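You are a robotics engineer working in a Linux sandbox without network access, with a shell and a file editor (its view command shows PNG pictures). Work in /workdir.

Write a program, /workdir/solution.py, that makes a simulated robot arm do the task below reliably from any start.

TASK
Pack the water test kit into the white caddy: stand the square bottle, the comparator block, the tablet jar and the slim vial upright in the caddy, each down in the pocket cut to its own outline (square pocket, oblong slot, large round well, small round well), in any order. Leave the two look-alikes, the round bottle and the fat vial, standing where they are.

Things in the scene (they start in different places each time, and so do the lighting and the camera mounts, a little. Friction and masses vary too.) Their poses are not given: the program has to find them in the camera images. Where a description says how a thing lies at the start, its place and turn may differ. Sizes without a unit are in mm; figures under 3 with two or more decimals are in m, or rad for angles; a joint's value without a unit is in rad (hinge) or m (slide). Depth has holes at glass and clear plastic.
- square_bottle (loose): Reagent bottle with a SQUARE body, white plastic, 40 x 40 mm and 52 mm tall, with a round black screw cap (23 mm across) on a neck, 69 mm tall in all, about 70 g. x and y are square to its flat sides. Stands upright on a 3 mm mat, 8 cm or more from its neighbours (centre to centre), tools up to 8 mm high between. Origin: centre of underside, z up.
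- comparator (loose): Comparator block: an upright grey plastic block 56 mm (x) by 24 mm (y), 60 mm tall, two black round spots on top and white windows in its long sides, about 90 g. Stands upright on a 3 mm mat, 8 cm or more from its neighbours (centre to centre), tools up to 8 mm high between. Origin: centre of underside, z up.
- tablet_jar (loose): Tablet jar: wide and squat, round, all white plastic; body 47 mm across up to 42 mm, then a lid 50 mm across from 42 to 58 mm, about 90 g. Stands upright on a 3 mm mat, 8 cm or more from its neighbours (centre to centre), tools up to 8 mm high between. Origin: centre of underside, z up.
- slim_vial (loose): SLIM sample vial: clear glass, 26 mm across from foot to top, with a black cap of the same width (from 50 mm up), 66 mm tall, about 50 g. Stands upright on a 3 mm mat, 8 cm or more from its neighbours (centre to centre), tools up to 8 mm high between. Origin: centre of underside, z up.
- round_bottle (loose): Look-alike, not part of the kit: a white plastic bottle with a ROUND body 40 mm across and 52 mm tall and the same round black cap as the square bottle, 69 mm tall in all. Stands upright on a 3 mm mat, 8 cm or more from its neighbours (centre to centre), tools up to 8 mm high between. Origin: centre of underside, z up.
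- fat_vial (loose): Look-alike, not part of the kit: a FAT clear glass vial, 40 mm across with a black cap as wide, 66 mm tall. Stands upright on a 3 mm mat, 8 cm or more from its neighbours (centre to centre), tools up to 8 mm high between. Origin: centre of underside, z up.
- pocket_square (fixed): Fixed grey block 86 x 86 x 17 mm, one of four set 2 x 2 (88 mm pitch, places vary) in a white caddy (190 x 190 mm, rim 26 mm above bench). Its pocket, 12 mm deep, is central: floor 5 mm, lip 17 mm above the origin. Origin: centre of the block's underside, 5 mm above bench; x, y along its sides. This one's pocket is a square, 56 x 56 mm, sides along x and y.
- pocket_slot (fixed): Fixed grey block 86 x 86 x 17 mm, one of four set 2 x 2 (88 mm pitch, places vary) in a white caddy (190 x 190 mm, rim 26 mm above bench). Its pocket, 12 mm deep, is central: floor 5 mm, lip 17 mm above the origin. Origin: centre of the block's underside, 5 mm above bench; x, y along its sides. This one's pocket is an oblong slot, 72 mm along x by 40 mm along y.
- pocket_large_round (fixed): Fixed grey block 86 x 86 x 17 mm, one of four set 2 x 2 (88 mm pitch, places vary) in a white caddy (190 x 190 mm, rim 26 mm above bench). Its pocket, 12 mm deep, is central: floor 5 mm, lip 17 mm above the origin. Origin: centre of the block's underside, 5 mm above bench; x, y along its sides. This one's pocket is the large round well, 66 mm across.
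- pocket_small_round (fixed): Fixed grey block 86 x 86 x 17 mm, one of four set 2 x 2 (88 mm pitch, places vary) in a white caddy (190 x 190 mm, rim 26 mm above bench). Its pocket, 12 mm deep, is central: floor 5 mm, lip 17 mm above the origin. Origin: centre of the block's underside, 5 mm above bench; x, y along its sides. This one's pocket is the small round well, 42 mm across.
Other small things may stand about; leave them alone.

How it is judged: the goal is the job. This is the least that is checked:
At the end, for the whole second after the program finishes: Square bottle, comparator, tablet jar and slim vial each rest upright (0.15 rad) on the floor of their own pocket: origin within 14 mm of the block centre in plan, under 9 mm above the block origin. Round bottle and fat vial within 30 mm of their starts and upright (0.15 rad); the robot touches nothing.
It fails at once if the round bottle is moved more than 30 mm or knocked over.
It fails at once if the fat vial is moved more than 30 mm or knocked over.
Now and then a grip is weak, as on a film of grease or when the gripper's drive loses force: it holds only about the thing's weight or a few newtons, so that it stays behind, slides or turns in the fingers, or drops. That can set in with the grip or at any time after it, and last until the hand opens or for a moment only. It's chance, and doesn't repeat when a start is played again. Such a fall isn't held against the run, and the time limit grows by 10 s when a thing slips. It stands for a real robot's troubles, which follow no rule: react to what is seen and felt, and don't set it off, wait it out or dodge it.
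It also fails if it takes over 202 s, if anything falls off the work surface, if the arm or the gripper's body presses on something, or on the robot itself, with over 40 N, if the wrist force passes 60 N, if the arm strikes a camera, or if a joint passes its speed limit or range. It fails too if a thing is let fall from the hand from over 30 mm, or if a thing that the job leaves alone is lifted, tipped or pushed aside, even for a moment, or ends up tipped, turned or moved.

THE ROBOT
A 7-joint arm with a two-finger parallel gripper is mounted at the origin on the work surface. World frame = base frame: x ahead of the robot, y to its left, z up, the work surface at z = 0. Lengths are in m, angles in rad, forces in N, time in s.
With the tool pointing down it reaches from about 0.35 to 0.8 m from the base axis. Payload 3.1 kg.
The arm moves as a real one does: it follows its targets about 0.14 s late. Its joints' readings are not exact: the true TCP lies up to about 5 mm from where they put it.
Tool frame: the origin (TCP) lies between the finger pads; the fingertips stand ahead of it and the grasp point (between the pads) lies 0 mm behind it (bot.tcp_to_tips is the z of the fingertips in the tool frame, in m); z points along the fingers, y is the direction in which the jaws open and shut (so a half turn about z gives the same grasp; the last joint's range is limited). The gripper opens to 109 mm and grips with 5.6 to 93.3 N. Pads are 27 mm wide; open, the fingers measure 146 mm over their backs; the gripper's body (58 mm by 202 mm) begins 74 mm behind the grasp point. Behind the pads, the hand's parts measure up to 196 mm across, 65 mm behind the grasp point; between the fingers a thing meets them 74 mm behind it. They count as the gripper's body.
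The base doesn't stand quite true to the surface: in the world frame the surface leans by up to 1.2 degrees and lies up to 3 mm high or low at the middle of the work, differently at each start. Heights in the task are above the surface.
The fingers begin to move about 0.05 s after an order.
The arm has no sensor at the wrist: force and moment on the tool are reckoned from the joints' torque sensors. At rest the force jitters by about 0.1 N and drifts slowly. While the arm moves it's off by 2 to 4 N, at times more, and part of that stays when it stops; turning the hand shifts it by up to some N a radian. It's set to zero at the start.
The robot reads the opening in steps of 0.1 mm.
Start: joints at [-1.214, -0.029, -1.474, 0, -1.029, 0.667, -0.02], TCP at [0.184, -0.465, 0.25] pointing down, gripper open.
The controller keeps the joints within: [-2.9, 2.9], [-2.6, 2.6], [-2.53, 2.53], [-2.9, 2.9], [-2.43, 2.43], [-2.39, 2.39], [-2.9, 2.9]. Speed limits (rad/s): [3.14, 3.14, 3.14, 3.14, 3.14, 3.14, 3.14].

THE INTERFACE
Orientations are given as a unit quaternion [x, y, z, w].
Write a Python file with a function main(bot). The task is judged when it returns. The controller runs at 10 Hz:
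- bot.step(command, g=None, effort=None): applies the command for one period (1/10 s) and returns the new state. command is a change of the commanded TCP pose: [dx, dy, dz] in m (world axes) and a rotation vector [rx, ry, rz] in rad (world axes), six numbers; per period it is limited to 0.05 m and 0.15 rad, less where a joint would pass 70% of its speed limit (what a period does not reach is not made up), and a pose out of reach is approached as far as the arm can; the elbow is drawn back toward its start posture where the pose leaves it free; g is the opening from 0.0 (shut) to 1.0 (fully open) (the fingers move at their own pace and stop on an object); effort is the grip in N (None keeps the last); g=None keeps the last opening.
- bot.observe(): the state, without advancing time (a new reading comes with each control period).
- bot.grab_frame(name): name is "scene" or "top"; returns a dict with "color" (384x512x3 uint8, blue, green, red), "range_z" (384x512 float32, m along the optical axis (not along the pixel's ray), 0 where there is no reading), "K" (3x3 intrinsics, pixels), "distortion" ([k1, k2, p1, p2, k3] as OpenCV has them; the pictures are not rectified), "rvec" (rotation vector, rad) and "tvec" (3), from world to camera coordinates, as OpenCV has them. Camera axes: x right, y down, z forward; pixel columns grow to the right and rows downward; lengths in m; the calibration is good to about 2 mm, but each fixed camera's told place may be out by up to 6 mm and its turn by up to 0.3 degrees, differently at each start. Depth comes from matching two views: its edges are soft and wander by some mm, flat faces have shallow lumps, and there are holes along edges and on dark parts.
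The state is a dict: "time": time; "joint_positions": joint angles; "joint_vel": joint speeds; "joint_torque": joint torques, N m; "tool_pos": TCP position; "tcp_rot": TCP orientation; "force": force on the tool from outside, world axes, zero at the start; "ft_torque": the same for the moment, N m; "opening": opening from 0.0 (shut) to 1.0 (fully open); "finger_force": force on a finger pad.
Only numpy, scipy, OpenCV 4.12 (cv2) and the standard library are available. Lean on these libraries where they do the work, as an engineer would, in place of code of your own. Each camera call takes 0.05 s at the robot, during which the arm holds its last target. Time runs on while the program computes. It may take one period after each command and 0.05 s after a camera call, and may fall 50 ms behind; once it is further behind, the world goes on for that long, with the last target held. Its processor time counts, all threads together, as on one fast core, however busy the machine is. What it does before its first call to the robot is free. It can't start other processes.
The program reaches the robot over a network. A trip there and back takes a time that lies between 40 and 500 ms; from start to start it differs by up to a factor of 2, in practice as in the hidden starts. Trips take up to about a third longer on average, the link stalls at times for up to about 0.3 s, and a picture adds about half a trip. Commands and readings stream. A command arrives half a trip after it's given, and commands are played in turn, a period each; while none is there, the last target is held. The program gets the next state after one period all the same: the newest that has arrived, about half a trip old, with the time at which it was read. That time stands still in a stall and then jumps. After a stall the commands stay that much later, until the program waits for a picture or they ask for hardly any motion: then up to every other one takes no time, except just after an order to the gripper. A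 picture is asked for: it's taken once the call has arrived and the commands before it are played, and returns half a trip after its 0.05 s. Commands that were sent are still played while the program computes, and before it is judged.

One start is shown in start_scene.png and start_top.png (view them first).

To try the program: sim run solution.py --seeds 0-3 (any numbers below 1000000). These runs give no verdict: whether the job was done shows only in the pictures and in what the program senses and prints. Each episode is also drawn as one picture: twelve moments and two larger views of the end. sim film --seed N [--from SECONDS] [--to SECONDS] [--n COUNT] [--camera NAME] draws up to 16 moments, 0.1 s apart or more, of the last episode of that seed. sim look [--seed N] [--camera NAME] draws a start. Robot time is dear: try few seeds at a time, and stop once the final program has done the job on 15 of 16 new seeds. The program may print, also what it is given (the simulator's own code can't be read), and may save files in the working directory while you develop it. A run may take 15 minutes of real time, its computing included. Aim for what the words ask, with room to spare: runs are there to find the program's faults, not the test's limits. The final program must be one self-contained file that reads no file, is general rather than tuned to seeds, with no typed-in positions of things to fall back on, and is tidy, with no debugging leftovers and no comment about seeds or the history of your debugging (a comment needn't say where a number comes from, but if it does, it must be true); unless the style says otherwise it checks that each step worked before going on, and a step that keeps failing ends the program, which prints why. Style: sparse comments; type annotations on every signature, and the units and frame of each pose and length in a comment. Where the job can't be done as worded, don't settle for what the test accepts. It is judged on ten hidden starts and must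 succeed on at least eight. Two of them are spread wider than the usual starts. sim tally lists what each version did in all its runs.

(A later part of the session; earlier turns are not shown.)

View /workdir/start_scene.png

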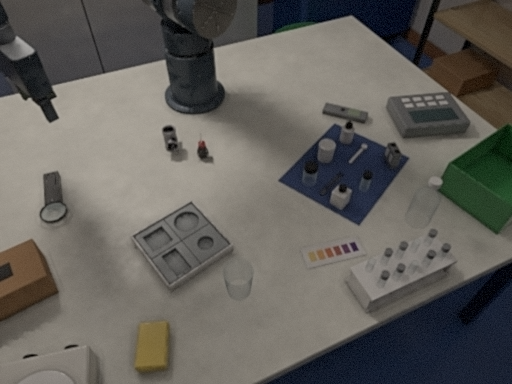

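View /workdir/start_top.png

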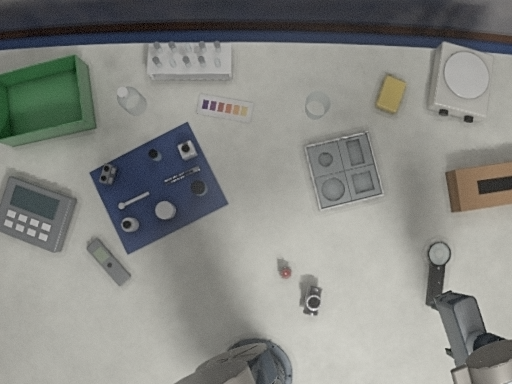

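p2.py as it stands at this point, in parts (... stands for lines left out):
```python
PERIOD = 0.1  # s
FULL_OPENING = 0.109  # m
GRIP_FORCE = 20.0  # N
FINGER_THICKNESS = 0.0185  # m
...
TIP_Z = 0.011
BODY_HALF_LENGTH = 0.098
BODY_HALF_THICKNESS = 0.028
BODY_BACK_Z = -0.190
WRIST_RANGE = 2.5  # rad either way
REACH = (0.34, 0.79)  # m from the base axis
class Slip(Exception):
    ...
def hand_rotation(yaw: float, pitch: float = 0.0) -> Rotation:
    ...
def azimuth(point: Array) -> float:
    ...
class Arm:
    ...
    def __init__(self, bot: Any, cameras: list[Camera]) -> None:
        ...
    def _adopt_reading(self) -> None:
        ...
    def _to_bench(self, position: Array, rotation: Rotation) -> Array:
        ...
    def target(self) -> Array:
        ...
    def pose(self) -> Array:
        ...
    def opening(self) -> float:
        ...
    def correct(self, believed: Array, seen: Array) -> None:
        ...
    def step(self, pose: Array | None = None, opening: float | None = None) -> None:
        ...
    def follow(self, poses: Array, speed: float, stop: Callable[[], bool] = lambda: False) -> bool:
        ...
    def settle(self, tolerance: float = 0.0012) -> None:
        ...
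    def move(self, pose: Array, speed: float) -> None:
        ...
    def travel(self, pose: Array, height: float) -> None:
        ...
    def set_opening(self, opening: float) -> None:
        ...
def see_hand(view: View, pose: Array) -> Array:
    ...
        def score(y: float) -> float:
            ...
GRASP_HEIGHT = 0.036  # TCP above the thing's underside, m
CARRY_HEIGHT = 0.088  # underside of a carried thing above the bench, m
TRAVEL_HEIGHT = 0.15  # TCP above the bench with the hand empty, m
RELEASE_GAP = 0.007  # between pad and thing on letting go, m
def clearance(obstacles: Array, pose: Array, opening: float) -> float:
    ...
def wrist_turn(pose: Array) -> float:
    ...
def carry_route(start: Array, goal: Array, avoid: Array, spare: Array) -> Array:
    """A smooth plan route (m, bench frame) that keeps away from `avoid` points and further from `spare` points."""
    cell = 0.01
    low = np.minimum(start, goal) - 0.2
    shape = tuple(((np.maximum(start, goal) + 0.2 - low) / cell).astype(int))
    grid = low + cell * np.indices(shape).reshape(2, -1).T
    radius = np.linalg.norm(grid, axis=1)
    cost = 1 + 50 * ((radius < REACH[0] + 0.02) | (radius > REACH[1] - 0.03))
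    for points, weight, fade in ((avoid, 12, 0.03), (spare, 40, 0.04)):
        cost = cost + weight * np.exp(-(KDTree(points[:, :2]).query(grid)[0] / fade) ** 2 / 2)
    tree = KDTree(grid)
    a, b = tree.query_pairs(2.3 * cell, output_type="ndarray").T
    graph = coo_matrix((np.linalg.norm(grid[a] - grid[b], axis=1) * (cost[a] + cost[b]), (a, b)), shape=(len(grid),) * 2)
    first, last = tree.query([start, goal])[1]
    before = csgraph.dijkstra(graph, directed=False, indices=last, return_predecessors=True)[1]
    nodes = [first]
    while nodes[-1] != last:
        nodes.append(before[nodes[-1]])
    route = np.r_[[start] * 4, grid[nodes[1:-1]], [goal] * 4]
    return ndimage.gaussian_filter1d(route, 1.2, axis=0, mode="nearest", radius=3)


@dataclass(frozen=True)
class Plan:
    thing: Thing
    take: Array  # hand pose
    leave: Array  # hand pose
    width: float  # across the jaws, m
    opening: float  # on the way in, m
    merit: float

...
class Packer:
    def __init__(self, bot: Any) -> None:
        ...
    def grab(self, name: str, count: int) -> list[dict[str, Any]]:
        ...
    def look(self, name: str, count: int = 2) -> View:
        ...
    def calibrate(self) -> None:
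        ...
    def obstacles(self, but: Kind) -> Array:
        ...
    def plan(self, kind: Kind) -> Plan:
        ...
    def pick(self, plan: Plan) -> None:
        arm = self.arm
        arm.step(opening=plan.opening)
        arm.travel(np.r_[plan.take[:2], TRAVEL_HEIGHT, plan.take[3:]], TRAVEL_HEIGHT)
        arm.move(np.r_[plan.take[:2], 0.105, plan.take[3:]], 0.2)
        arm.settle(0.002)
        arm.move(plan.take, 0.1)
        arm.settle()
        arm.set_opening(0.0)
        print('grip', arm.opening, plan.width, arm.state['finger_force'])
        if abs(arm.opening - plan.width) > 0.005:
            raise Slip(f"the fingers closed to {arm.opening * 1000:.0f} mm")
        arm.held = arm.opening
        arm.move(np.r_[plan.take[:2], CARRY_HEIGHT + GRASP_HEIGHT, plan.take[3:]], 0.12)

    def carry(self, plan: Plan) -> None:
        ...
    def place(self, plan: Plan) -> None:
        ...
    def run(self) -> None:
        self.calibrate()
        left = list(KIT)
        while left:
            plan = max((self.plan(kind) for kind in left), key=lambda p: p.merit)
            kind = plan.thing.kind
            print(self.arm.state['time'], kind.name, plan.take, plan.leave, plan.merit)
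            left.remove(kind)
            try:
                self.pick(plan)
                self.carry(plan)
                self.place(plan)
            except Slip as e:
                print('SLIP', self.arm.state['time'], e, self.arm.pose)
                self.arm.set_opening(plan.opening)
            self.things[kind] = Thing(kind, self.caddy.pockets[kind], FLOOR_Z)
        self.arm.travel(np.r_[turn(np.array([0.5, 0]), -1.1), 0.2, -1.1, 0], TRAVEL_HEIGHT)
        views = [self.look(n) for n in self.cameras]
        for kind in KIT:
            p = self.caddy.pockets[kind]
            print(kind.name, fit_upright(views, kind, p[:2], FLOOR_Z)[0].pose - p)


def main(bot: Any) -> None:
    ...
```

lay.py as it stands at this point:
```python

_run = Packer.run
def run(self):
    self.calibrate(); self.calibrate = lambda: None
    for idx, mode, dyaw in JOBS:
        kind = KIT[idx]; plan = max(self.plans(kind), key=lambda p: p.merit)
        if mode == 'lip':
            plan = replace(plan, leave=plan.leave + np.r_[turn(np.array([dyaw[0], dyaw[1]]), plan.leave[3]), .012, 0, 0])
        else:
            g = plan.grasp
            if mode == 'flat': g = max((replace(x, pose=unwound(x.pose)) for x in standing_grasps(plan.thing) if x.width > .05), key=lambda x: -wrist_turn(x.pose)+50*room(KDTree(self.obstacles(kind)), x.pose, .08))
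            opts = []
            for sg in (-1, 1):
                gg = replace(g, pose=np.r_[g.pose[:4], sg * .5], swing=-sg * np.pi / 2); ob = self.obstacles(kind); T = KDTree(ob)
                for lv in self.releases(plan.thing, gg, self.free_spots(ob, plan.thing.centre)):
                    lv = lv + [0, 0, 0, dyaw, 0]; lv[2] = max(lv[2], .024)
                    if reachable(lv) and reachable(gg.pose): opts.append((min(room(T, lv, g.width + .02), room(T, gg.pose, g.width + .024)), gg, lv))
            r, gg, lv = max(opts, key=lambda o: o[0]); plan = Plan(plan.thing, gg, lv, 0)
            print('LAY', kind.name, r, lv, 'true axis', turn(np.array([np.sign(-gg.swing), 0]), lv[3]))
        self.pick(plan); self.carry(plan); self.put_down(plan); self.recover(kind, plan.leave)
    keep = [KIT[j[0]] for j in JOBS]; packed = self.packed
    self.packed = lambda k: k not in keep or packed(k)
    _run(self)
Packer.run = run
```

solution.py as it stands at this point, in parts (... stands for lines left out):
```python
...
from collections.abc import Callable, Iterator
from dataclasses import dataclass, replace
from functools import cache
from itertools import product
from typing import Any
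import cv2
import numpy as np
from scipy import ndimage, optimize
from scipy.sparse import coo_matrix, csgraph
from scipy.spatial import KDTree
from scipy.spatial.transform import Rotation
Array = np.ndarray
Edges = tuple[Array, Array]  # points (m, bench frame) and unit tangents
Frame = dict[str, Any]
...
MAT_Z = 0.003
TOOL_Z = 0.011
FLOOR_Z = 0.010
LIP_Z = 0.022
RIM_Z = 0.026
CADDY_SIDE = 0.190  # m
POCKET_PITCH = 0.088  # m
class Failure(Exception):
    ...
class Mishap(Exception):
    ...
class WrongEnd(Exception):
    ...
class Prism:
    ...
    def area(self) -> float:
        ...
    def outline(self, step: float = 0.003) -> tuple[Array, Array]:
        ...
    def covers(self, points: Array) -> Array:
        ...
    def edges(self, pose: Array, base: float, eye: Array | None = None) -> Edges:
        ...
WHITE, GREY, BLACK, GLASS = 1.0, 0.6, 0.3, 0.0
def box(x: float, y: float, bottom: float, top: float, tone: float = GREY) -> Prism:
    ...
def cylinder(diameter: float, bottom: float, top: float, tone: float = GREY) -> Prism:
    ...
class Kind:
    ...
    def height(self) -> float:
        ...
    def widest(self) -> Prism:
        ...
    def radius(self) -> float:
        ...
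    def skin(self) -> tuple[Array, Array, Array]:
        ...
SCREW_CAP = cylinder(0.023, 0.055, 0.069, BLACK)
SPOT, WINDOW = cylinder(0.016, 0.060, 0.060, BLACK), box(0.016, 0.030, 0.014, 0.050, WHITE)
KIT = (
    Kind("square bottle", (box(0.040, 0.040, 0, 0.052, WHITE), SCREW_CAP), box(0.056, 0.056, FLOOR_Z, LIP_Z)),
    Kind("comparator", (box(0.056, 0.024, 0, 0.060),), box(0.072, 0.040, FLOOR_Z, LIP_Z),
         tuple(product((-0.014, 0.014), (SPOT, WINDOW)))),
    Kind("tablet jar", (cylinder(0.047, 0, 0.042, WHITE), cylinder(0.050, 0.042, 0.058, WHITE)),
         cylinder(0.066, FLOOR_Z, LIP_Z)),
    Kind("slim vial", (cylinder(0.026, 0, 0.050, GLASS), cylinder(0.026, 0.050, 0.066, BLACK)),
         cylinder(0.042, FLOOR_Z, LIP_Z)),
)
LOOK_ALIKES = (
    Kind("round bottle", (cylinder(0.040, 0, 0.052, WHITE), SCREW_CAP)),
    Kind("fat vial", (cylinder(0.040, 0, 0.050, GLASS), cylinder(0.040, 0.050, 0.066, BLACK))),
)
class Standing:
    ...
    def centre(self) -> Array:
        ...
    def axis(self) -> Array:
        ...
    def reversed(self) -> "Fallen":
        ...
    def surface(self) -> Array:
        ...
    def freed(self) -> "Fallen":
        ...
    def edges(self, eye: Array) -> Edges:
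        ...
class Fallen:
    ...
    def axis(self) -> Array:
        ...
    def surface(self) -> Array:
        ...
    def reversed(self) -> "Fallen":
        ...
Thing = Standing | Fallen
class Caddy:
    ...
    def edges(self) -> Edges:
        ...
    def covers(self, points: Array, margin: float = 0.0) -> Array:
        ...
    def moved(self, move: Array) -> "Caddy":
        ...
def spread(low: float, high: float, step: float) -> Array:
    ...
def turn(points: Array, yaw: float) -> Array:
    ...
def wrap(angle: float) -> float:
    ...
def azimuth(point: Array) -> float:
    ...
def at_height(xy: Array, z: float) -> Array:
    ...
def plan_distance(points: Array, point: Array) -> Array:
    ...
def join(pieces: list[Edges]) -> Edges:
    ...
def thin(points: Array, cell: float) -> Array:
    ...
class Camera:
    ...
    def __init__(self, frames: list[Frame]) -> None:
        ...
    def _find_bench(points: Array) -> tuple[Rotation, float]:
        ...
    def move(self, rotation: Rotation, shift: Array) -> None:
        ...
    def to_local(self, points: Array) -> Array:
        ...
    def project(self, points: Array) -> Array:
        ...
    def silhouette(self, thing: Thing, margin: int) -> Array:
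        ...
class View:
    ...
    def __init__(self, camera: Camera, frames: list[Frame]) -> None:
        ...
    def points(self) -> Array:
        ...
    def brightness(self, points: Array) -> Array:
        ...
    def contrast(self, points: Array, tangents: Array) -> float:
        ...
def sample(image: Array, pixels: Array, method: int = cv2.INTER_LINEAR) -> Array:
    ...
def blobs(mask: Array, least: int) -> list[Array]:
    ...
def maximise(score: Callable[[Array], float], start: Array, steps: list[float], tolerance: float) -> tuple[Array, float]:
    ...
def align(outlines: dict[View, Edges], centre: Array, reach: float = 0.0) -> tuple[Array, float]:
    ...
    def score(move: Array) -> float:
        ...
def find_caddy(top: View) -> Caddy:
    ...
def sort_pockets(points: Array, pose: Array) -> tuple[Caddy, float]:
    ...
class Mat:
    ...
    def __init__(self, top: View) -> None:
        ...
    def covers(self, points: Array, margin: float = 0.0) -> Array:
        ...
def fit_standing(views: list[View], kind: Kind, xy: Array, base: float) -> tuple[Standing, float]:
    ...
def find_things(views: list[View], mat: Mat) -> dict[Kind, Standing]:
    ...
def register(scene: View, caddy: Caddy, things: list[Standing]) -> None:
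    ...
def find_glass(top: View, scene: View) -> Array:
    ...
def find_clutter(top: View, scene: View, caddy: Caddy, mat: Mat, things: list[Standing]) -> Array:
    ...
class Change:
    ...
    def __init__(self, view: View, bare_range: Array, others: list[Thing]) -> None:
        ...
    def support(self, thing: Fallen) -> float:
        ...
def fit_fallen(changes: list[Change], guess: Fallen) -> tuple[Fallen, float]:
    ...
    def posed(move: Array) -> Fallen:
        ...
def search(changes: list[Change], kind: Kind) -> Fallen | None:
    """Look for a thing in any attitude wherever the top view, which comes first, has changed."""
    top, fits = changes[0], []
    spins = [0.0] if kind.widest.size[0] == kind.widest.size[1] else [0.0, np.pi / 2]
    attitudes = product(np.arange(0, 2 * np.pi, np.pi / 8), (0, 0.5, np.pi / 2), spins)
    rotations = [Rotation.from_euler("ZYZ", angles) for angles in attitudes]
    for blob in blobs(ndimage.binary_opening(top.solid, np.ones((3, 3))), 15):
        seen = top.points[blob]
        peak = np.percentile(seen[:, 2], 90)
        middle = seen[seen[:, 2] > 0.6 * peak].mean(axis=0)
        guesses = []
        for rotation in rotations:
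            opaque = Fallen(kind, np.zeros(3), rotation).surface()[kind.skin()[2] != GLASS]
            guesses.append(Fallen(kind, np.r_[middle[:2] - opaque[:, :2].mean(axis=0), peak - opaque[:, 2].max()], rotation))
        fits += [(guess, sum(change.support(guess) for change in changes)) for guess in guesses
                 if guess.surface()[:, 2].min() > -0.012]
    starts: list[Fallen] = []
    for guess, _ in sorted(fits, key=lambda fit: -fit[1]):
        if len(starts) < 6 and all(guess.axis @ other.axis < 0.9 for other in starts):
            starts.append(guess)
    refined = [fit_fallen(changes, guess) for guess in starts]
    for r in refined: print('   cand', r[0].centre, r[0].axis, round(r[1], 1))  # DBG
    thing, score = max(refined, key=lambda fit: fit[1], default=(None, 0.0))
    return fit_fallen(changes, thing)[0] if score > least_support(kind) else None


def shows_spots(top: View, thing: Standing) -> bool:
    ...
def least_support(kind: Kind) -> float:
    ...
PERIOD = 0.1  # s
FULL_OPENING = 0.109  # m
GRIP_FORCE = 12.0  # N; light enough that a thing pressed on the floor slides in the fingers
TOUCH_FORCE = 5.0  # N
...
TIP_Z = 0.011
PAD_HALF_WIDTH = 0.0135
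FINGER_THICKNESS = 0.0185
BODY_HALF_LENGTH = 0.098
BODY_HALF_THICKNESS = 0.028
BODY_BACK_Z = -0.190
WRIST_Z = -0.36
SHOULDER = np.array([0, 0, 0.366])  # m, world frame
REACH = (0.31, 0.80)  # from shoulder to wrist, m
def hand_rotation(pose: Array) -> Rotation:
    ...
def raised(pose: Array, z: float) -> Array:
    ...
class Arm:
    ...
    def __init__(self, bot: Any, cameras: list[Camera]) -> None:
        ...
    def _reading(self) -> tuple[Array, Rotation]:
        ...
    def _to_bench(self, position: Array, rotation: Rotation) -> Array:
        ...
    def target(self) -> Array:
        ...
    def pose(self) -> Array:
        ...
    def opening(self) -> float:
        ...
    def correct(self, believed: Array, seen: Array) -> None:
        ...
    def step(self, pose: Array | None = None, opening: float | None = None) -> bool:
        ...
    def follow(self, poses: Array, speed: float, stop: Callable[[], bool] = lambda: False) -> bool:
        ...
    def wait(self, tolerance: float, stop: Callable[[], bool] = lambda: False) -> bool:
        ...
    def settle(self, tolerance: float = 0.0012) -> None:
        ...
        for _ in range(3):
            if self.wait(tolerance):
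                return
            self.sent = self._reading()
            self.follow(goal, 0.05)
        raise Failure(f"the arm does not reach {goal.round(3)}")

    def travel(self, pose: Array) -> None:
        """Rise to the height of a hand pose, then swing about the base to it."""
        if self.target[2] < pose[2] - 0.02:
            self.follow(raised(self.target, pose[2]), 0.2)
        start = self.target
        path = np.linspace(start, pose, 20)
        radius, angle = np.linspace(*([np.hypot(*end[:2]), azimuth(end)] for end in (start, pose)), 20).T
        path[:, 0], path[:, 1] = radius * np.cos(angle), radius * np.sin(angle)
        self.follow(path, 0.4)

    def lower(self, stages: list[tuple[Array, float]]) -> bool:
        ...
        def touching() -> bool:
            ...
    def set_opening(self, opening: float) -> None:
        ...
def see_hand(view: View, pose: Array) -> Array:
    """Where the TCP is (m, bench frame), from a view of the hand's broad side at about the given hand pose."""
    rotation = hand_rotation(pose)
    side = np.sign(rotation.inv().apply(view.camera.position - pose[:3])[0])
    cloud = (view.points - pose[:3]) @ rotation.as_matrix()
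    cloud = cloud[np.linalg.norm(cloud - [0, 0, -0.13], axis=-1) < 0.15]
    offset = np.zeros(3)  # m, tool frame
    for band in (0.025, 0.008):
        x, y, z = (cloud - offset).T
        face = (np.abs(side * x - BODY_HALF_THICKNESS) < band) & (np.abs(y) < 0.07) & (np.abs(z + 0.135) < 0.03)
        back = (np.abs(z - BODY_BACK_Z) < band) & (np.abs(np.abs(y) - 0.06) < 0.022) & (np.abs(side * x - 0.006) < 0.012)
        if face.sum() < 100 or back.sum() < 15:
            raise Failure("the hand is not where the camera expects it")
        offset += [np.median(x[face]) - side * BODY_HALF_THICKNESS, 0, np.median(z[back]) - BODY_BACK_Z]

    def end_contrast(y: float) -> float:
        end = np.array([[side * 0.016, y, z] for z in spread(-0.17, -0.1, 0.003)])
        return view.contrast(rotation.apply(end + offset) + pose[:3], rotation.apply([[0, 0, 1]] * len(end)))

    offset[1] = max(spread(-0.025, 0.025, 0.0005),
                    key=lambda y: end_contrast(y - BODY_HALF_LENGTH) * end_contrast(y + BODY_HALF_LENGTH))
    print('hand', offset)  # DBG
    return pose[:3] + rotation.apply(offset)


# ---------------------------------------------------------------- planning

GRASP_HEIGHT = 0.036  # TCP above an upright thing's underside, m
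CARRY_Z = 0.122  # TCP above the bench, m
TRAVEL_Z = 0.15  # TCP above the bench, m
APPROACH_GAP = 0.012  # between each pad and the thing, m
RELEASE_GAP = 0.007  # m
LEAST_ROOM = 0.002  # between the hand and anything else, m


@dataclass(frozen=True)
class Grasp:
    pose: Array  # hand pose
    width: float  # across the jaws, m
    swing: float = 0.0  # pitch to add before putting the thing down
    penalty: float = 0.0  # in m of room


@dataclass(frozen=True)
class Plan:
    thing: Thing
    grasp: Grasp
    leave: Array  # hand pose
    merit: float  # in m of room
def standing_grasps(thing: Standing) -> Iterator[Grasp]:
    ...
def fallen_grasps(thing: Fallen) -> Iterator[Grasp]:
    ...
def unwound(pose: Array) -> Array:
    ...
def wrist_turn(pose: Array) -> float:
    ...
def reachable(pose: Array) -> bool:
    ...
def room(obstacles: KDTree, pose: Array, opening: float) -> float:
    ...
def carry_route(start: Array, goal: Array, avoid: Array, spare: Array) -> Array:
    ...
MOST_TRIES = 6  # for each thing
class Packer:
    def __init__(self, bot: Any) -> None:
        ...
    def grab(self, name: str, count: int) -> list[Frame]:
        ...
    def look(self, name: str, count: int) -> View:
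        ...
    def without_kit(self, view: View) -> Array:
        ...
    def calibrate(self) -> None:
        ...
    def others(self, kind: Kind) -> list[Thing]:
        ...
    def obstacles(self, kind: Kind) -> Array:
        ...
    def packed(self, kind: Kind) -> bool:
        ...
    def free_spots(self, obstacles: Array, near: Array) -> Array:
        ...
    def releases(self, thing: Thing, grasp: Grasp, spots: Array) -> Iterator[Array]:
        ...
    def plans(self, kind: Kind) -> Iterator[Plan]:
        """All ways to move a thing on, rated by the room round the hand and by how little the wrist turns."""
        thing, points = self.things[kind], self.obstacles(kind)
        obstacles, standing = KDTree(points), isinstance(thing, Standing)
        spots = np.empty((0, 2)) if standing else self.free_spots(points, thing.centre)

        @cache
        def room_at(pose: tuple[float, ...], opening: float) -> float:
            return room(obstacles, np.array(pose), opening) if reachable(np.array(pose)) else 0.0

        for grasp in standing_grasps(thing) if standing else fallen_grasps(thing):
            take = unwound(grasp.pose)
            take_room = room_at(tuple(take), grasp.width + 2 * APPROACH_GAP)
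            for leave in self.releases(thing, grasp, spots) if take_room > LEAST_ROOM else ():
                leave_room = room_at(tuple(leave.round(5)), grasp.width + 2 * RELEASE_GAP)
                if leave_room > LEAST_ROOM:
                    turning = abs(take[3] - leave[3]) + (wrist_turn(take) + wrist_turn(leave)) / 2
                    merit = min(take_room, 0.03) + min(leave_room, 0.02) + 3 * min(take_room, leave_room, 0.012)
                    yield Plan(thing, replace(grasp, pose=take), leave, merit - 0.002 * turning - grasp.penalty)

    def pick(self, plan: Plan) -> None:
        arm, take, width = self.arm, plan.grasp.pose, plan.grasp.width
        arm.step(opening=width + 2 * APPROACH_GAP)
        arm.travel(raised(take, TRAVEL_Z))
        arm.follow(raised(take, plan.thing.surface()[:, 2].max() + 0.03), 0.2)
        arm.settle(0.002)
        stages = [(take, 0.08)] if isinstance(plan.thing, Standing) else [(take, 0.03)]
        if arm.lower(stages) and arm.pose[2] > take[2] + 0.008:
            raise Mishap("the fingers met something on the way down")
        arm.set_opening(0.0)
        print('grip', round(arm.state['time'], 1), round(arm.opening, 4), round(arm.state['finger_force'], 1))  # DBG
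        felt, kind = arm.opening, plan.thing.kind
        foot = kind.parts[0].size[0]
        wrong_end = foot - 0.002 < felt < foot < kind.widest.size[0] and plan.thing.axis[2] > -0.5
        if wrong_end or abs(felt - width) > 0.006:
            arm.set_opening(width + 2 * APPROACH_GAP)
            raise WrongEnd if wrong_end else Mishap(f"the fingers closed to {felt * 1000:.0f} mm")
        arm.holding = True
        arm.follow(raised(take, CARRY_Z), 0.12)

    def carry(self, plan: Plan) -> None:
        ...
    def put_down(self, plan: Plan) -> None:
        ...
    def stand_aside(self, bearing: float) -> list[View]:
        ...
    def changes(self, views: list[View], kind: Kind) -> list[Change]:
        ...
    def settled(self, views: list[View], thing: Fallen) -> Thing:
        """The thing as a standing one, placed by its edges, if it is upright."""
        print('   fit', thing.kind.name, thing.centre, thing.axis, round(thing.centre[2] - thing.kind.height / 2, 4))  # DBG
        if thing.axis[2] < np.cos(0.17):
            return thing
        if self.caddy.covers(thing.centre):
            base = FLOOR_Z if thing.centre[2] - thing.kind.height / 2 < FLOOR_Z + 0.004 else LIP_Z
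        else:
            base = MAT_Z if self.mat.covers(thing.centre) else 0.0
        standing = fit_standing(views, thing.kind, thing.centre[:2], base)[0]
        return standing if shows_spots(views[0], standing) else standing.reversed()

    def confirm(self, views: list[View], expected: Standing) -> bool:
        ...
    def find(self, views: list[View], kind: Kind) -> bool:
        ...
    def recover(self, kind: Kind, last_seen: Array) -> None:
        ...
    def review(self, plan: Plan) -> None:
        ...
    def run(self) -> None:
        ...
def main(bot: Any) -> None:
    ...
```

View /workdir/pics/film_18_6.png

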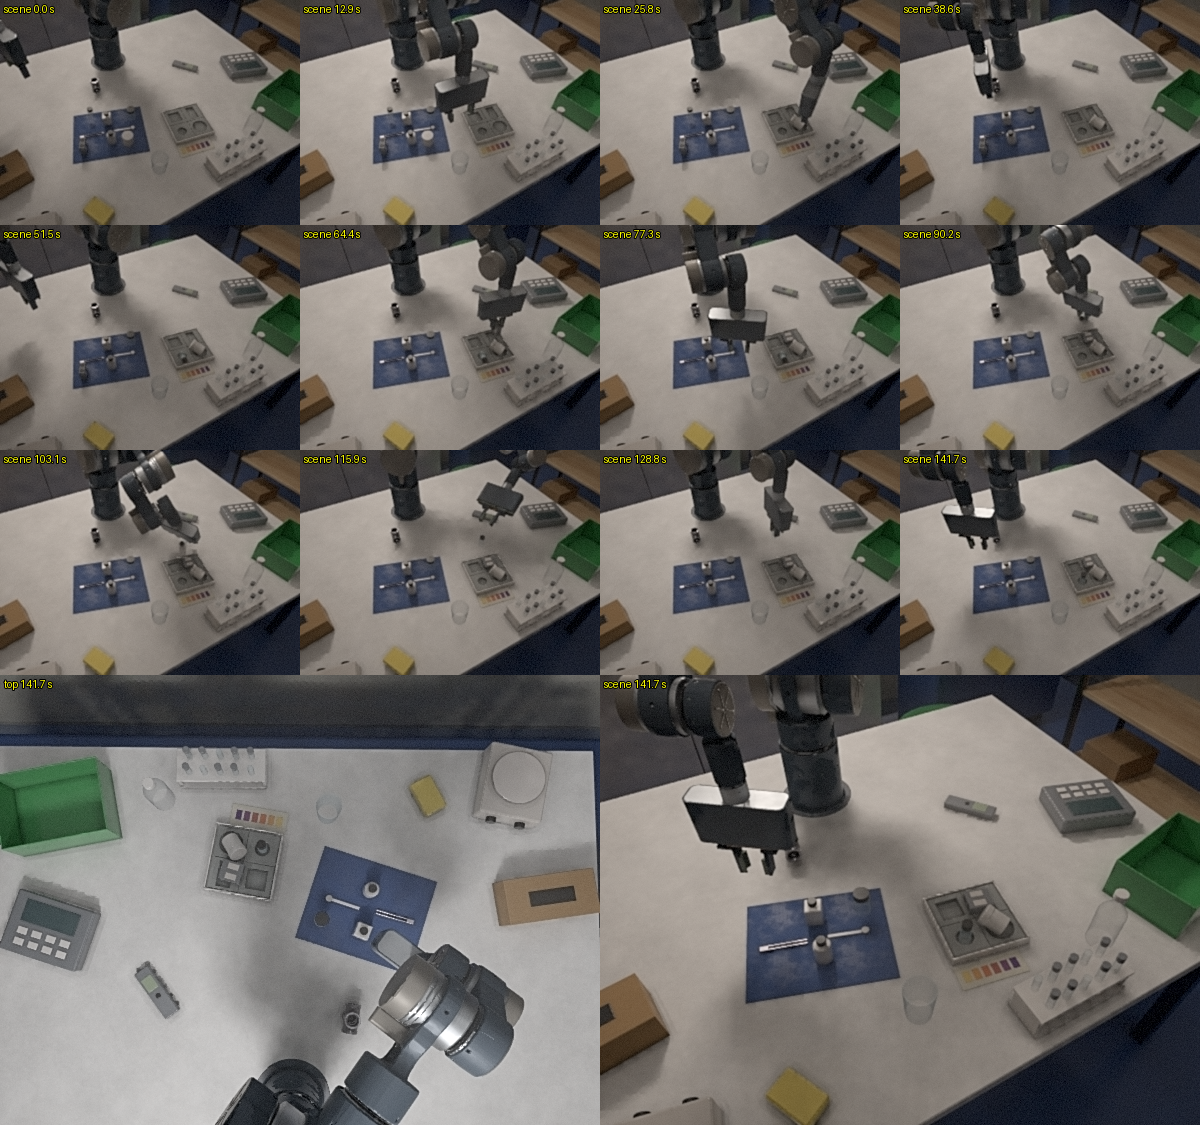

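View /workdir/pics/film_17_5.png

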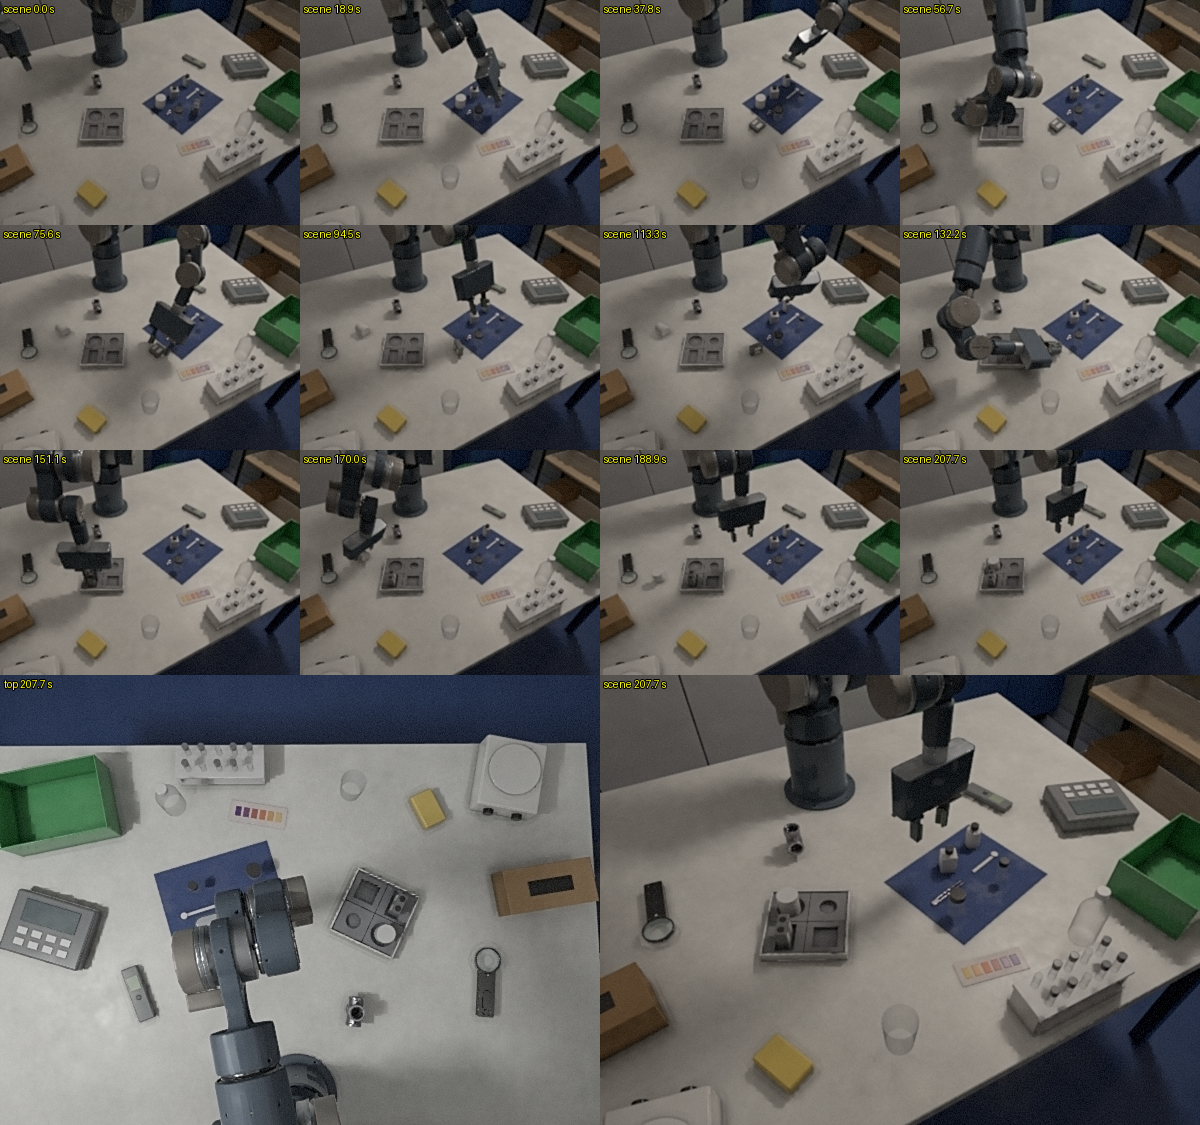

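```bash
cd /workdir; cat > an.py <<'E'
import pickle,sys,numpy as np
np.set_printoptions(precision=1,suppress=True,linewidth=200)
for tag in sys.argv[1:]:
    S=pickle.load(open(f'data/r_{tag}.pkl','rb'))['steps']
    for i,(c,g,s) in enumerate(S):
        if g is not None and g>0 and s['finger_force']>5:
            p=s['tool_pos'];rad=p[:2]/np.linalg.norm(p[:2]);p0=S[i-42][2]['tool_pos']
            print(tag,round(s['time']),np.array([(S[j][2]['tool_pos']-p0)[:2]@rad*1e3 for j in range(i-20,i+16,2)]),np.array([S[j][2]['force'][2] for j in range(i-8,i+8,2)]))
        if g==0:
            p=s['tool_pos'];rad=p[:2]/np.linalg.norm(p[:2]);p0=S[i+5][2]['tool_pos']
            print(' pick',round(s['time']),np.array([(S[j][2]['tool_pos']-p0)[:2]@rad*1e3 for j in range(i-16,i+20,2)]))
E
python3 an.py 423592579 423679037
```

```text
 pick 18 [-1.2 -0.5 -0.5 -0.2 -1.2 -1.1 -0.6 -1.5 -0.3 -0.3 -0.   0.  -0.  -0.  -0.2 -4.   0.3 -0. ]
423592579 27 [-0.6 -0.5 -0.5 -0.5 -0.3 -0.4 -0.1 -0.1 -0.1  0.1  0.1  0.1 -0.8 -0.6 -0.3 -0.6 -1.8 -0.9] [ 7.2 13.7 24.  22.9 23.3 22.  -0.8 -0.7]
 pick 37 [-3.   0.2 -0.1 -0.1  0.5 -1.1 -0.6 -1.  -0.2 -0.2 -0.2 -0.  -0.  -0.  -0.  -4.6  0.6 -0.4]
423592579 46 [-0.1 -0.3 -0.1 -0.4  0.2 -0.   0.2  0.3  0.6  1.   1.   1.   0.5 -0.4 -0.2 -0.2 -1.4 -0.3] [ 7.3 16.8 24.2 24.1 23.4 18.2 -0.6  0.1]
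 pick 56 [ 0.4  0.6  0.5 -0.1 -1.1 -0.3 -0.5 -1.   0.1  0.4 -0.3 -0.1 -0.1 -0.1 -0.1 -0.6 -0.3 -0.3]
423592579 57 [135.5 133.9 134.2 134.5 133.8 134.7 134.5 134.5 134.7 134.7 134.6 134.6 134.6 134.3 134.5 134.5 134.5 132.9] [-0.2 -1.6 -0.9 -0.9 -1.1 -0.7 -0.8 -1.1]
 pick 63 [-0.9 -0.2  0.3  0.5 -0.6 -0.9 -0.3 -1.1  0.1  0.4 -0.2 -0.  -0.  -0.  -0.  -1.5 -0.8  0.4]
423592579 72 [-0.2 -0.1 -0.1 -0.1  0.3  0.   0.3  0.3  1.5  1.7  1.7  1.7  1.7  0.5 -0.  -0.1 -0.5 -1.3] [ 6.  15.9 21.7 25.  25.4 24.7 15.3  1. ]
 pick 17 [-1.2  1.2  0.9  1.4  0.4 -0.1  0.  -0.9  0.1  0.  -0.1  0.   0.   0.  -0.6  0.6  0.9  0.7]
423679037 28 [-1.3 -1.5 -1.7 -1.4 -1.5 -1.5 -1.1 -1.1 -1.1 -1.  -1.  -1.  -1.9 -2.1 -1.7 -2.2 -2.3  0. ] [ 3.2 14.  21.8 22.5 22.8 16.6 -1.6 -0.5]
 pick 37 [-1.8 -0.   0.7  0.9  1.1 -0.6 -0.2 -1.1 -0.1 -0.1 -0.2  0.  -0.2 -0.2 -3.5  1.4  0.7  1.8]
423679037 47 [-1.  -1.3 -1.3 -1.1 -1.3 -1.3 -1.  -1.  -0.2 -0.2 -0.2 -0.2 -1.9 -1.9 -1.3 -1.9 -2.3  0.6] [ 6.4 14.8 19.4 19.8 20.1 16.9 -0.4 -0.1]
 pick 57 [-1.4  0.3  0.9  0.9  1.8 -0.4 -0.1 -0.9 -0.1 -0.  -0.1 -0.1  0.   0.  -2.3 -0.4  0.9  1. ]
423679037 67 [-0.2 -0.3 -0.3 -0.1 -0.2 -0.4 -0.5 -0.5 -0.5 -0.5 -0.6 -0.6 -0.5 -0.5 -0.5 -1.4 -1.6  1.6] [ 0.6  0.8  1.2  0.7 -0.   0.1 -0.7 -1. ]
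 pick 76 [ 0.2 -1.   0.6  0.6  1.4 -0.5 -0.1 -0.8 -0.1 -0.  -0.  -0.  -0.  -0.  -0.4 -0.4 -0.2 -0.2]
423679037 77 [137.3 137.3 138.1 136.2 136.6 135.9 136.6 136.7 136.7 136.7 136.7 136.7 136.4 136.4 136.5 136.5 134.  136. ] [ 0.2  0.4 -0.3 -0.6  0.2  0.3 -0.   0.1]
 pick 86 [ 0.1  0.1  0.1  0.  -0.  -0.1 -0.1 -0.2 -0.5 -0.2 -0.  -0.2 -0.5 -0.6 -1.2  0.9  0.4  1.3]
423679037 95 [-0.4 -0.5 -0.6 -0.7 -0.5 -0.7 -0.7 -0.6 -0.7 -0.7 -0.7 -0.6  2.1  2.5  2.5  1.4 -1.9  1.6] [ 1.6  6.7 11.6 11.8 11.9  4.6 -1.7  1.3]
 pick 109 [ 0.6  0.6  0.9  0.2  0.2 -0.2 -0.6 -0.3 -0.6 -0.   0.  -0.   0.1  0.1 -0.1 -0.1 -0.1 -0.7]
423679037 110 [36.6 36.5 35.9 35.7 35.3 35.2 35.2 35.7 35.6 35.7 35.7 35.8 35.6 35.6 35.6 35.4 35.3 35.9] [1.3 1.2 0.8 1.2 1.4 1.3 1.3 2. ]
 pick 118 [ 1.4  1.6  1.5 -0.2  0.2  0.2  0.1 -0.1 -0.1  0.   0.2 -0.   0.   0.1  0.2  0.1  0.1 -0.9]
423679037 119 [ 0.6 -0.  -0.9 -0.6 -0.7 -0.8 -1.2 -0.7 -0.5 -0.9 -0.9 -0.8 -0.7 -0.7 -0.7 -1.  -2.2  0.9] [-3.5 -2.9 -2.5 -3.2 -3.9 -3.9 -3.2 -3.6]
 pick 126 [-0.7  0.3  0.7 -0.  -0.4 -0.2 -0.3 -0.4 -0.9 -0.3 -0.1 -0.1 -0.3 -0.4 -0.6 -0.5 -0.5 -0.8]
423679037 127 [-1.2 -1.9 -2.3 -2.1 -2.2 -2.3 -2.8 -2.2 -2.  -2.  -2.3 -2.3 -2.5 -2.4 -2.4 -2.8 -2.3 -1. ] [2.  2.7 1.7 1.7 2.8 2.7 2.5 1.9]
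Traceback (most recent call last):
  File "/workdir/an.py", line 11, in <module>
    print(' pick',round(s['time']),np.array([(S[j][2]['tool_pos']-p0)[:2]@rad*1e3 for j in range(i-16,i+20,2)]))
                                              ~^^^
IndexError: list index out of range
```

```bash
cd /workdir; python3 - <<'E'
s=open('solution.py').read()
def R(a,b):
    global s
    assert s.count(a)==1,a
    s=s.replace(a,b)
R("(0, 0.5, np.pi / 2), spins","(0, 0.5, np.pi / 2, np.pi), spins")
R('''        if thing.axis[2] < np.cos(0.17):
''','''        if thing.axis[2] < -np.cos(0.7) and thing.kind.parts[-1].tone != BLACK:
            thing = thing.reversed()  # its shape hardly tells its ends apart; the spots or the grip will
        if thing.axis[2] < np.cos(0.17):
''')
R("APPROACH_GAP = 0.012  # between each pad and the thing, m","APPROACH_GAPS = (0.012, 0.006)  # between each pad and the thing, m")
R('''    leave: Array  # hand pose
''','''    opening: float  # on the way in, m
    leave: Array  # hand pose
''')
R('''        for grasp in standing_grasps(thing) if standing else fallen_grasps(thing):
            take = unwound(grasp.pose)
            take_room = room_at(tuple(take), grasp.width + 2 * APPROACH_GAP)
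''','''        for grasp, gap in product(standing_grasps(thing) if standing else fallen_grasps(thing), APPROACH_GAPS):
            take, opening = unwound(grasp.pose), grasp.width + 2 * gap
            take_room = room_at(tuple(take), opening)
''')
R('''                    merit = min(take_room, 0.03) + min(leave_room, 0.02) + 3 * min(take_room, leave_room, 0.012)
                    yield Plan(thing, replace(grasp, pose=take), leave, merit - 0.002 * turning - grasp.penalty)''',
'''                    merit = min(take_room, 0.03) + min(leave_room, 0.02) + 3 * min(take_room, leave_room, 0.012)
                    merit += 3 * gap - 0.002 * turning - grasp.penalty
                    yield Plan(thing, replace(grasp, pose=take), opening, leave, merit)''')
R("arm.step(opening=width + 2 * APPROACH_GAP)","arm.step(opening=plan.opening)")
R("arm.set_opening(width + 2 * APPROACH_GAP)","arm.set_opening(plan.opening)")
R('''        arm.holding = True
''','''        arm.holding = True
        arm.follow(raised(take, take[2] + 0.006), 0.012)  # a quick start would drag it sideways before it lifts
''')
R('''        arm.step(opening=plan.opening)
''','''        if arm.target[2] < TRAVEL_Z - 0.02:
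            arm.follow(raised(arm.target, TRAVEL_Z), 0.2)
        arm.step(opening=plan.opening)
''')
R('''        if arm.target[2] < TRAVEL_Z - 0.02:
            arm.follow(raised(arm.target, TRAVEL_Z), 0.2)
''','''        arm.rise(TRAVEL_Z)
''')
R('''        if self.target[2] < pose[2] - 0.02:
            self.follow(raised(self.target, pose[2]), 0.2)
''','''        self.rise(pose[2])
''')
R('''    def travel(''','''    def rise(self, z: float) -> None:
        """Go straight up to `z` m above the bench, unless nearly there."""
        if self.target[2] < z - 0.02:
            self.follow(raised(self.target, z), 0.2)

    def travel(''')
R("    for r in refined: print('   cand', r[0].centre, r[0].axis, round(r[1], 1))  # DBG\n","    for r in sorted(refined, key=lambda r: -r[1])[:3]: print('   cand', r[0].centre, r[0].axis, round(r[1], 1))  # DBG\n")
open('solution.py','w').write(s)
E
sed -i 's/Plan(plan.thing, gg, lv, 0)/Plan(plan.thing, gg, gg.width+.024, lv, 0)/' lay.py
cat solution.py rec.py > dev.py; sim run dev.py --seeds 7-12 | grep -v '   fit'
```

```text
seed 7: ran (101.09 s, 2.77 s of it while the program computed)
  peaks (forces smoothed over 0.04 s; joint_speed as a share of its limit): {'wrist_N': 23.14, 'joint_speed': 0.48}
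  printed:
    log 939306565
    hand [-0.0011 -0.0048  0.0055]
    hand [-0.0016 -0.0017  0.0025]
    PLAN 14.3 square bottle [ 0.5484  0.2363  0.039  -0.9023  0.    ] [ 0.5966 -0.2517  0.046  -1.2461  0.    ] 0.119
    grip 19.3 0.0398 11.9
    touch 29.3 True -0.002 0.0398
       support 0.098 [-0.0003  0.0032 -0.0031]
    PLAN 33.1 slim vial [0.3645 0.3144 0.039  1.2336 0.    ] [ 0.4852 -0.1964  0.046   1.1101  0.    ] 0.118
    grip 40.6 0.0256 12.0
    touch 51.1 True -0.0022 0.0256
       support 0.089 [ 0.0037  0.     -0.279 ]
    PLAN 54.5 tablet jar [ 0.4939  0.3199  0.039  -0.7468  0.    ] [ 0.5686 -0.1683  0.046  -0.7225  0.    ] 0.118
    grip 61.9 0.0493 12.0
    touch 71.6 True -0.0022 0.0493
       support 0.168 [ 0.0018  0.0002 -0.2349]
    PLAN 75.2 comparator [0.4847 0.4205 0.039  1.4603 0.    ] [ 0.5132 -0.2798  0.046   0.3247  0.    ] 0.116
    grip 82.3 0.0239 12.0
    touch 94.2 True -0.0031 0.0239
       support 0.138 [ 0.0035 -0.0016 -0.0191]
    All four things were seen standing in their pockets.
seed 8: ran (86.51 s, 2.55 s of it while the program computed)
  peaks (forces smoothed over 0.04 s; joint_speed as a share of its limit): {'wrist_N': 26.76, 'joint_speed': 0.54}
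  printed:
    log 939290625
    hand [-0.0023 -0.0048  0.0115]
    hand [-0.0044 -0.0007  0.0105]
    PLAN 11.0 tablet jar [ 0.4654 -0.236   0.039  -1.3879  0.    ] [ 0.488   0.1344  0.046  -1.438   0.    ] 0.119
    grip 16.2 0.0495 12.0
    touch 25.0 True 0.0016 0.0495
       support 0.161 [ 0.0003  0.0012 -2.3012]
    PLAN 28.2 square bottle [ 0.4689 -0.1418  0.039  -0.1031  0.    ] [ 0.4008  0.1457  0.046  -0.1291  0.    ] 0.119
    grip 33.9 0.0398 12.0
    touch 41.8 True 0.0013 0.0398
       support 0.102 [ 0.0008 -0.0004  1.5765]
    PLAN 45.0 comparator [ 0.6272 -0.3571  0.039  -0.8781  0.    ] [ 0.4121  0.233   0.046  -0.1291  0.    ] 0.117
    grip 50.9 0.0239 12.0
    touch 62.2 True 0.0017 0.0239
       support 0.124 [ 0.0007  0.0014 -0.0085]
    PLAN 65.3 slim vial [ 0.433  -0.334   0.046   0.4391  0.    ] [0.4994 0.2217 0.053  0.3945 0.    ] 0.113
    grip 71.2 0.0256 12.0
    touch 80.8 True 0.0025 0.0256
       support 0.111 [ 0.0023  0.0026 -1.4223]
    All four things were seen standing in their pockets.
seed 9: ran (89.23 s, 2.7 s of it while the program computed)
  peaks (forces smoothed over 0.04 s; joint_speed as a share of its limit): {'wrist_N': 20.19, 'joint_speed': 0.37}
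  printed:
    log 939290055
    hand [-0.0075  0.0022  0.0096]
    hand [-0.0078  0.0077  0.0079]
    PLAN 11.5 square bottle [0.4121 0.3615 0.039  0.3912 0.    ] [ 0.5759 -0.2212  0.046   0.4176  0.    ] 0.121
    grip 16.7 0.0398 12.0
    touch 27.3 True -0.0012 0.0398
       support 0.104 [ 0.0019 -0.0027  0.0159]
    PLAN 30.6 slim vial [0.5797 0.3495 0.039  1.0425 0.    ] [ 0.6563 -0.1855  0.046   0.9412  0.    ] 0.12
    grip 36.7 0.0258 7.1
    touch 46.5 False -0.0049 0.0258
       support 0.096 [ 0.0001 -0.0025 -0.1728]
    PLAN 49.9 tablet jar [ 0.5919  0.2564  0.039  -0.0059  0.    ] [ 0.5402 -0.1407  0.046  -0.106   0.    ] 0.121
    grip 55.7 0.0493 12.0
    touch 65.5 False -0.0058 0.0491
       support 0.118 [-0.0011 -0.0008  0.3475]
    PLAN 68.7 comparator [0.4383 0.1542 0.039  1.2989 0.    ] [ 0.6206 -0.105   0.046   0.4176  0.    ] 0.117
    grip 74.7 0.0239 12.0
    touch 83.2 True -0.0006 0.0239
       support 0.113 [ 0.0009 -0.0006 -0.0037]
    All four things were seen standing in their pockets.
seed 10: ran (92.09 s, 2.51 s of it while the program computed)
  peaks (forces smoothed over 0.04 s; joint_speed as a share of its limit): {'wrist_N': 24.36, 'joint_speed': 0.51}
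  printed:
    log 939290891
    hand [ 0.0001 -0.0017  0.007 ]
    hand [-0.0052 -0.0007  0.0037]
    PLAN 12.2 tablet jar [ 0.4629 -0.4076  0.039   1.3415  0.    ] [0.4944 0.1756 0.046  1.387  0.    ] 0.119
    grip 18.3 0.0495 12.0
    touch 27.9 True 0.0019 0.0495
       support 0.14 [ 0.0014  0.0075 -0.3454]
    PLAN 32.0 square bottle [ 0.6267 -0.3315  0.039  -1.4356  0.    ] [ 0.5237  0.0926  0.046  -1.231   0.    ] 0.117
    grip 38.4 0.0398 12.0
    touch 47.4 True 0.001 0.0398
       support 0.086 [0.0002 0.0016 0.001 ]
    PLAN 50.7 slim vial [ 0.5006 -0.3455  0.039  -1.0801  0.    ] [ 0.4408  0.0633  0.046  -0.7074  0.    ] 0.116
    grip 56.8 0.0256 12.0
    touch 66.1 False -0.0055 0.0256
       support 0.122 [-0.0018  0.0038 -0.4165]
    PLAN 69.3 comparator [ 0.6398 -0.2208  0.039   1.6623  0.    ] [0.4114 0.1462 0.046  0.3398 0.    ] 0.114
    grip 76.7 0.0239 12.0
    touch 86.1 True 0.0012 0.0239
       support 0.109 [-0.0009  0.0016 -0.0103]
    All four things were seen standing in their pockets.
seed 11: ran (96.46 s, 2.63 s of it while the program computed)
  peaks (forces smoothed over 0.04 s; joint_speed as a share of its limit): {'wrist_N': 24.8, 'joint_speed': 0.39}
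  printed:
    log 992246742
    hand [ 0.003  -0.0032  0.0084]
    hand [ 0.0027 -0.0043  0.0101]
    PLAN 13.6 comparator [ 0.4489 -0.0689  0.039  -0.4783  0.    ] [ 0.6182  0.1321  0.046  -0.3663  0.    ] 0.121
    grip 19.0 0.024 11.9
    touch 27.3 True -0.0002 0.0239
       support 0.093 [ 0.0012  0.0002 -0.0034]
    PLAN 30.9 slim vial [ 0.5564 -0.2772  0.039  -0.8519  0.    ] [ 0.5045  0.0814  0.046  -0.8899  0.    ] 0.118
    grip 37.9 0.0256 12.0
    touch 47.3 True -0.0018 0.0256
       support 0.09 [ 0.0033  0.0004 -1.1682]
    PLAN 50.7 tablet jar [ 0.3751 -0.2766  0.039  -1.2942  0.    ] [ 0.5867  0.0499  0.046  -0.3663  0.    ] 0.118
    grip 57.9 0.0495 12.0
    touch 69.7 True -0.0014 0.0495
       support 0.17 [-0.0011 -0.0006 -1.1211]
    PLAN 73.2 square bottle [ 0.5546 -0.1474  0.039  -0.8477  0.    ] [ 0.5361  0.1636  0.046  -0.3663  0.    ] 0.118
    grip 80.1 0.0398 12.0
    touch 89.8 True -0.0019 0.0398
       support 0.097 [ 0.0007 -0.0002 -0.0093]
    All four things were seen standing in their pockets.
seed 12: ran (89.3 s, 2.3 s of it while the program computed)
  peaks (forces smoothed over 0.04 s; joint_speed as a share of its limit): {'wrist_N': 24.88, 'joint_speed': 0.42}
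  printed:
    log 997814834
    hand [-0.0013  0.0008  0.0085]
    hand [-0.0007  0.0062  0.0083]
    PLAN 12.0 tablet jar [ 0.532   0.2025  0.039  -0.0352  0.    ] [ 0.605  -0.2193  0.046  -0.1258  0.    ] 0.121
    grip 16.9 0.0493 12.0
    touch 25.9 True 0.0 0.0493
       support 0.154 [ 0.001  -0.0004 -1.8469]
    PLAN 29.4 slim vial [0.4747 0.3176 0.039  0.3192 0.    ] [ 0.6383 -0.1378  0.046   0.136   0.    ] 0.119
    grip 35.7 0.0256 12.0
    touch 45.2 True -0.0002 0.0256
       support 0.095 [ 0.0019 -0.0001 -1.164 ]
    PLAN 48.7 square bottle [ 0.3338  0.3686  0.039  -0.8606  0.    ] [ 0.5236 -0.1861  0.046  -0.3876  0.    ] 0.119
    grip 55.6 0.0398 12.0
    touch 65.7 False -0.0055 0.0398
       support 0.065 [-0.0009  0.0014 -0.0119]
    PLAN 68.8 comparator [0.3824 0.1919 0.039  0.3558 0.    ] [ 0.5568 -0.1046  0.046  -0.3876  0.    ] 0.115
    grip 74.5 0.024 11.9
    touch 83.2 True -0.0003 0.0239
       support 0.093 [ 0.0003  0.0006 -0.0045]
    All four things were seen standing in their pockets.
seed 7 drawn, picture: /workdir/pics/film_24_7.png
seed 8 drawn, picture: /workdir/pics/film_24_8.png
seed 9 drawn, picture: /workdir/pics/film_24_9.png
seed 10 drawn, picture: /workdir/pics/film_24_10.png
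seed 11 drawn, picture: /workdir/pics/film_24_11.png
seed 12 drawn, picture: /workdir/pics/film_24_12.png
6 run
```

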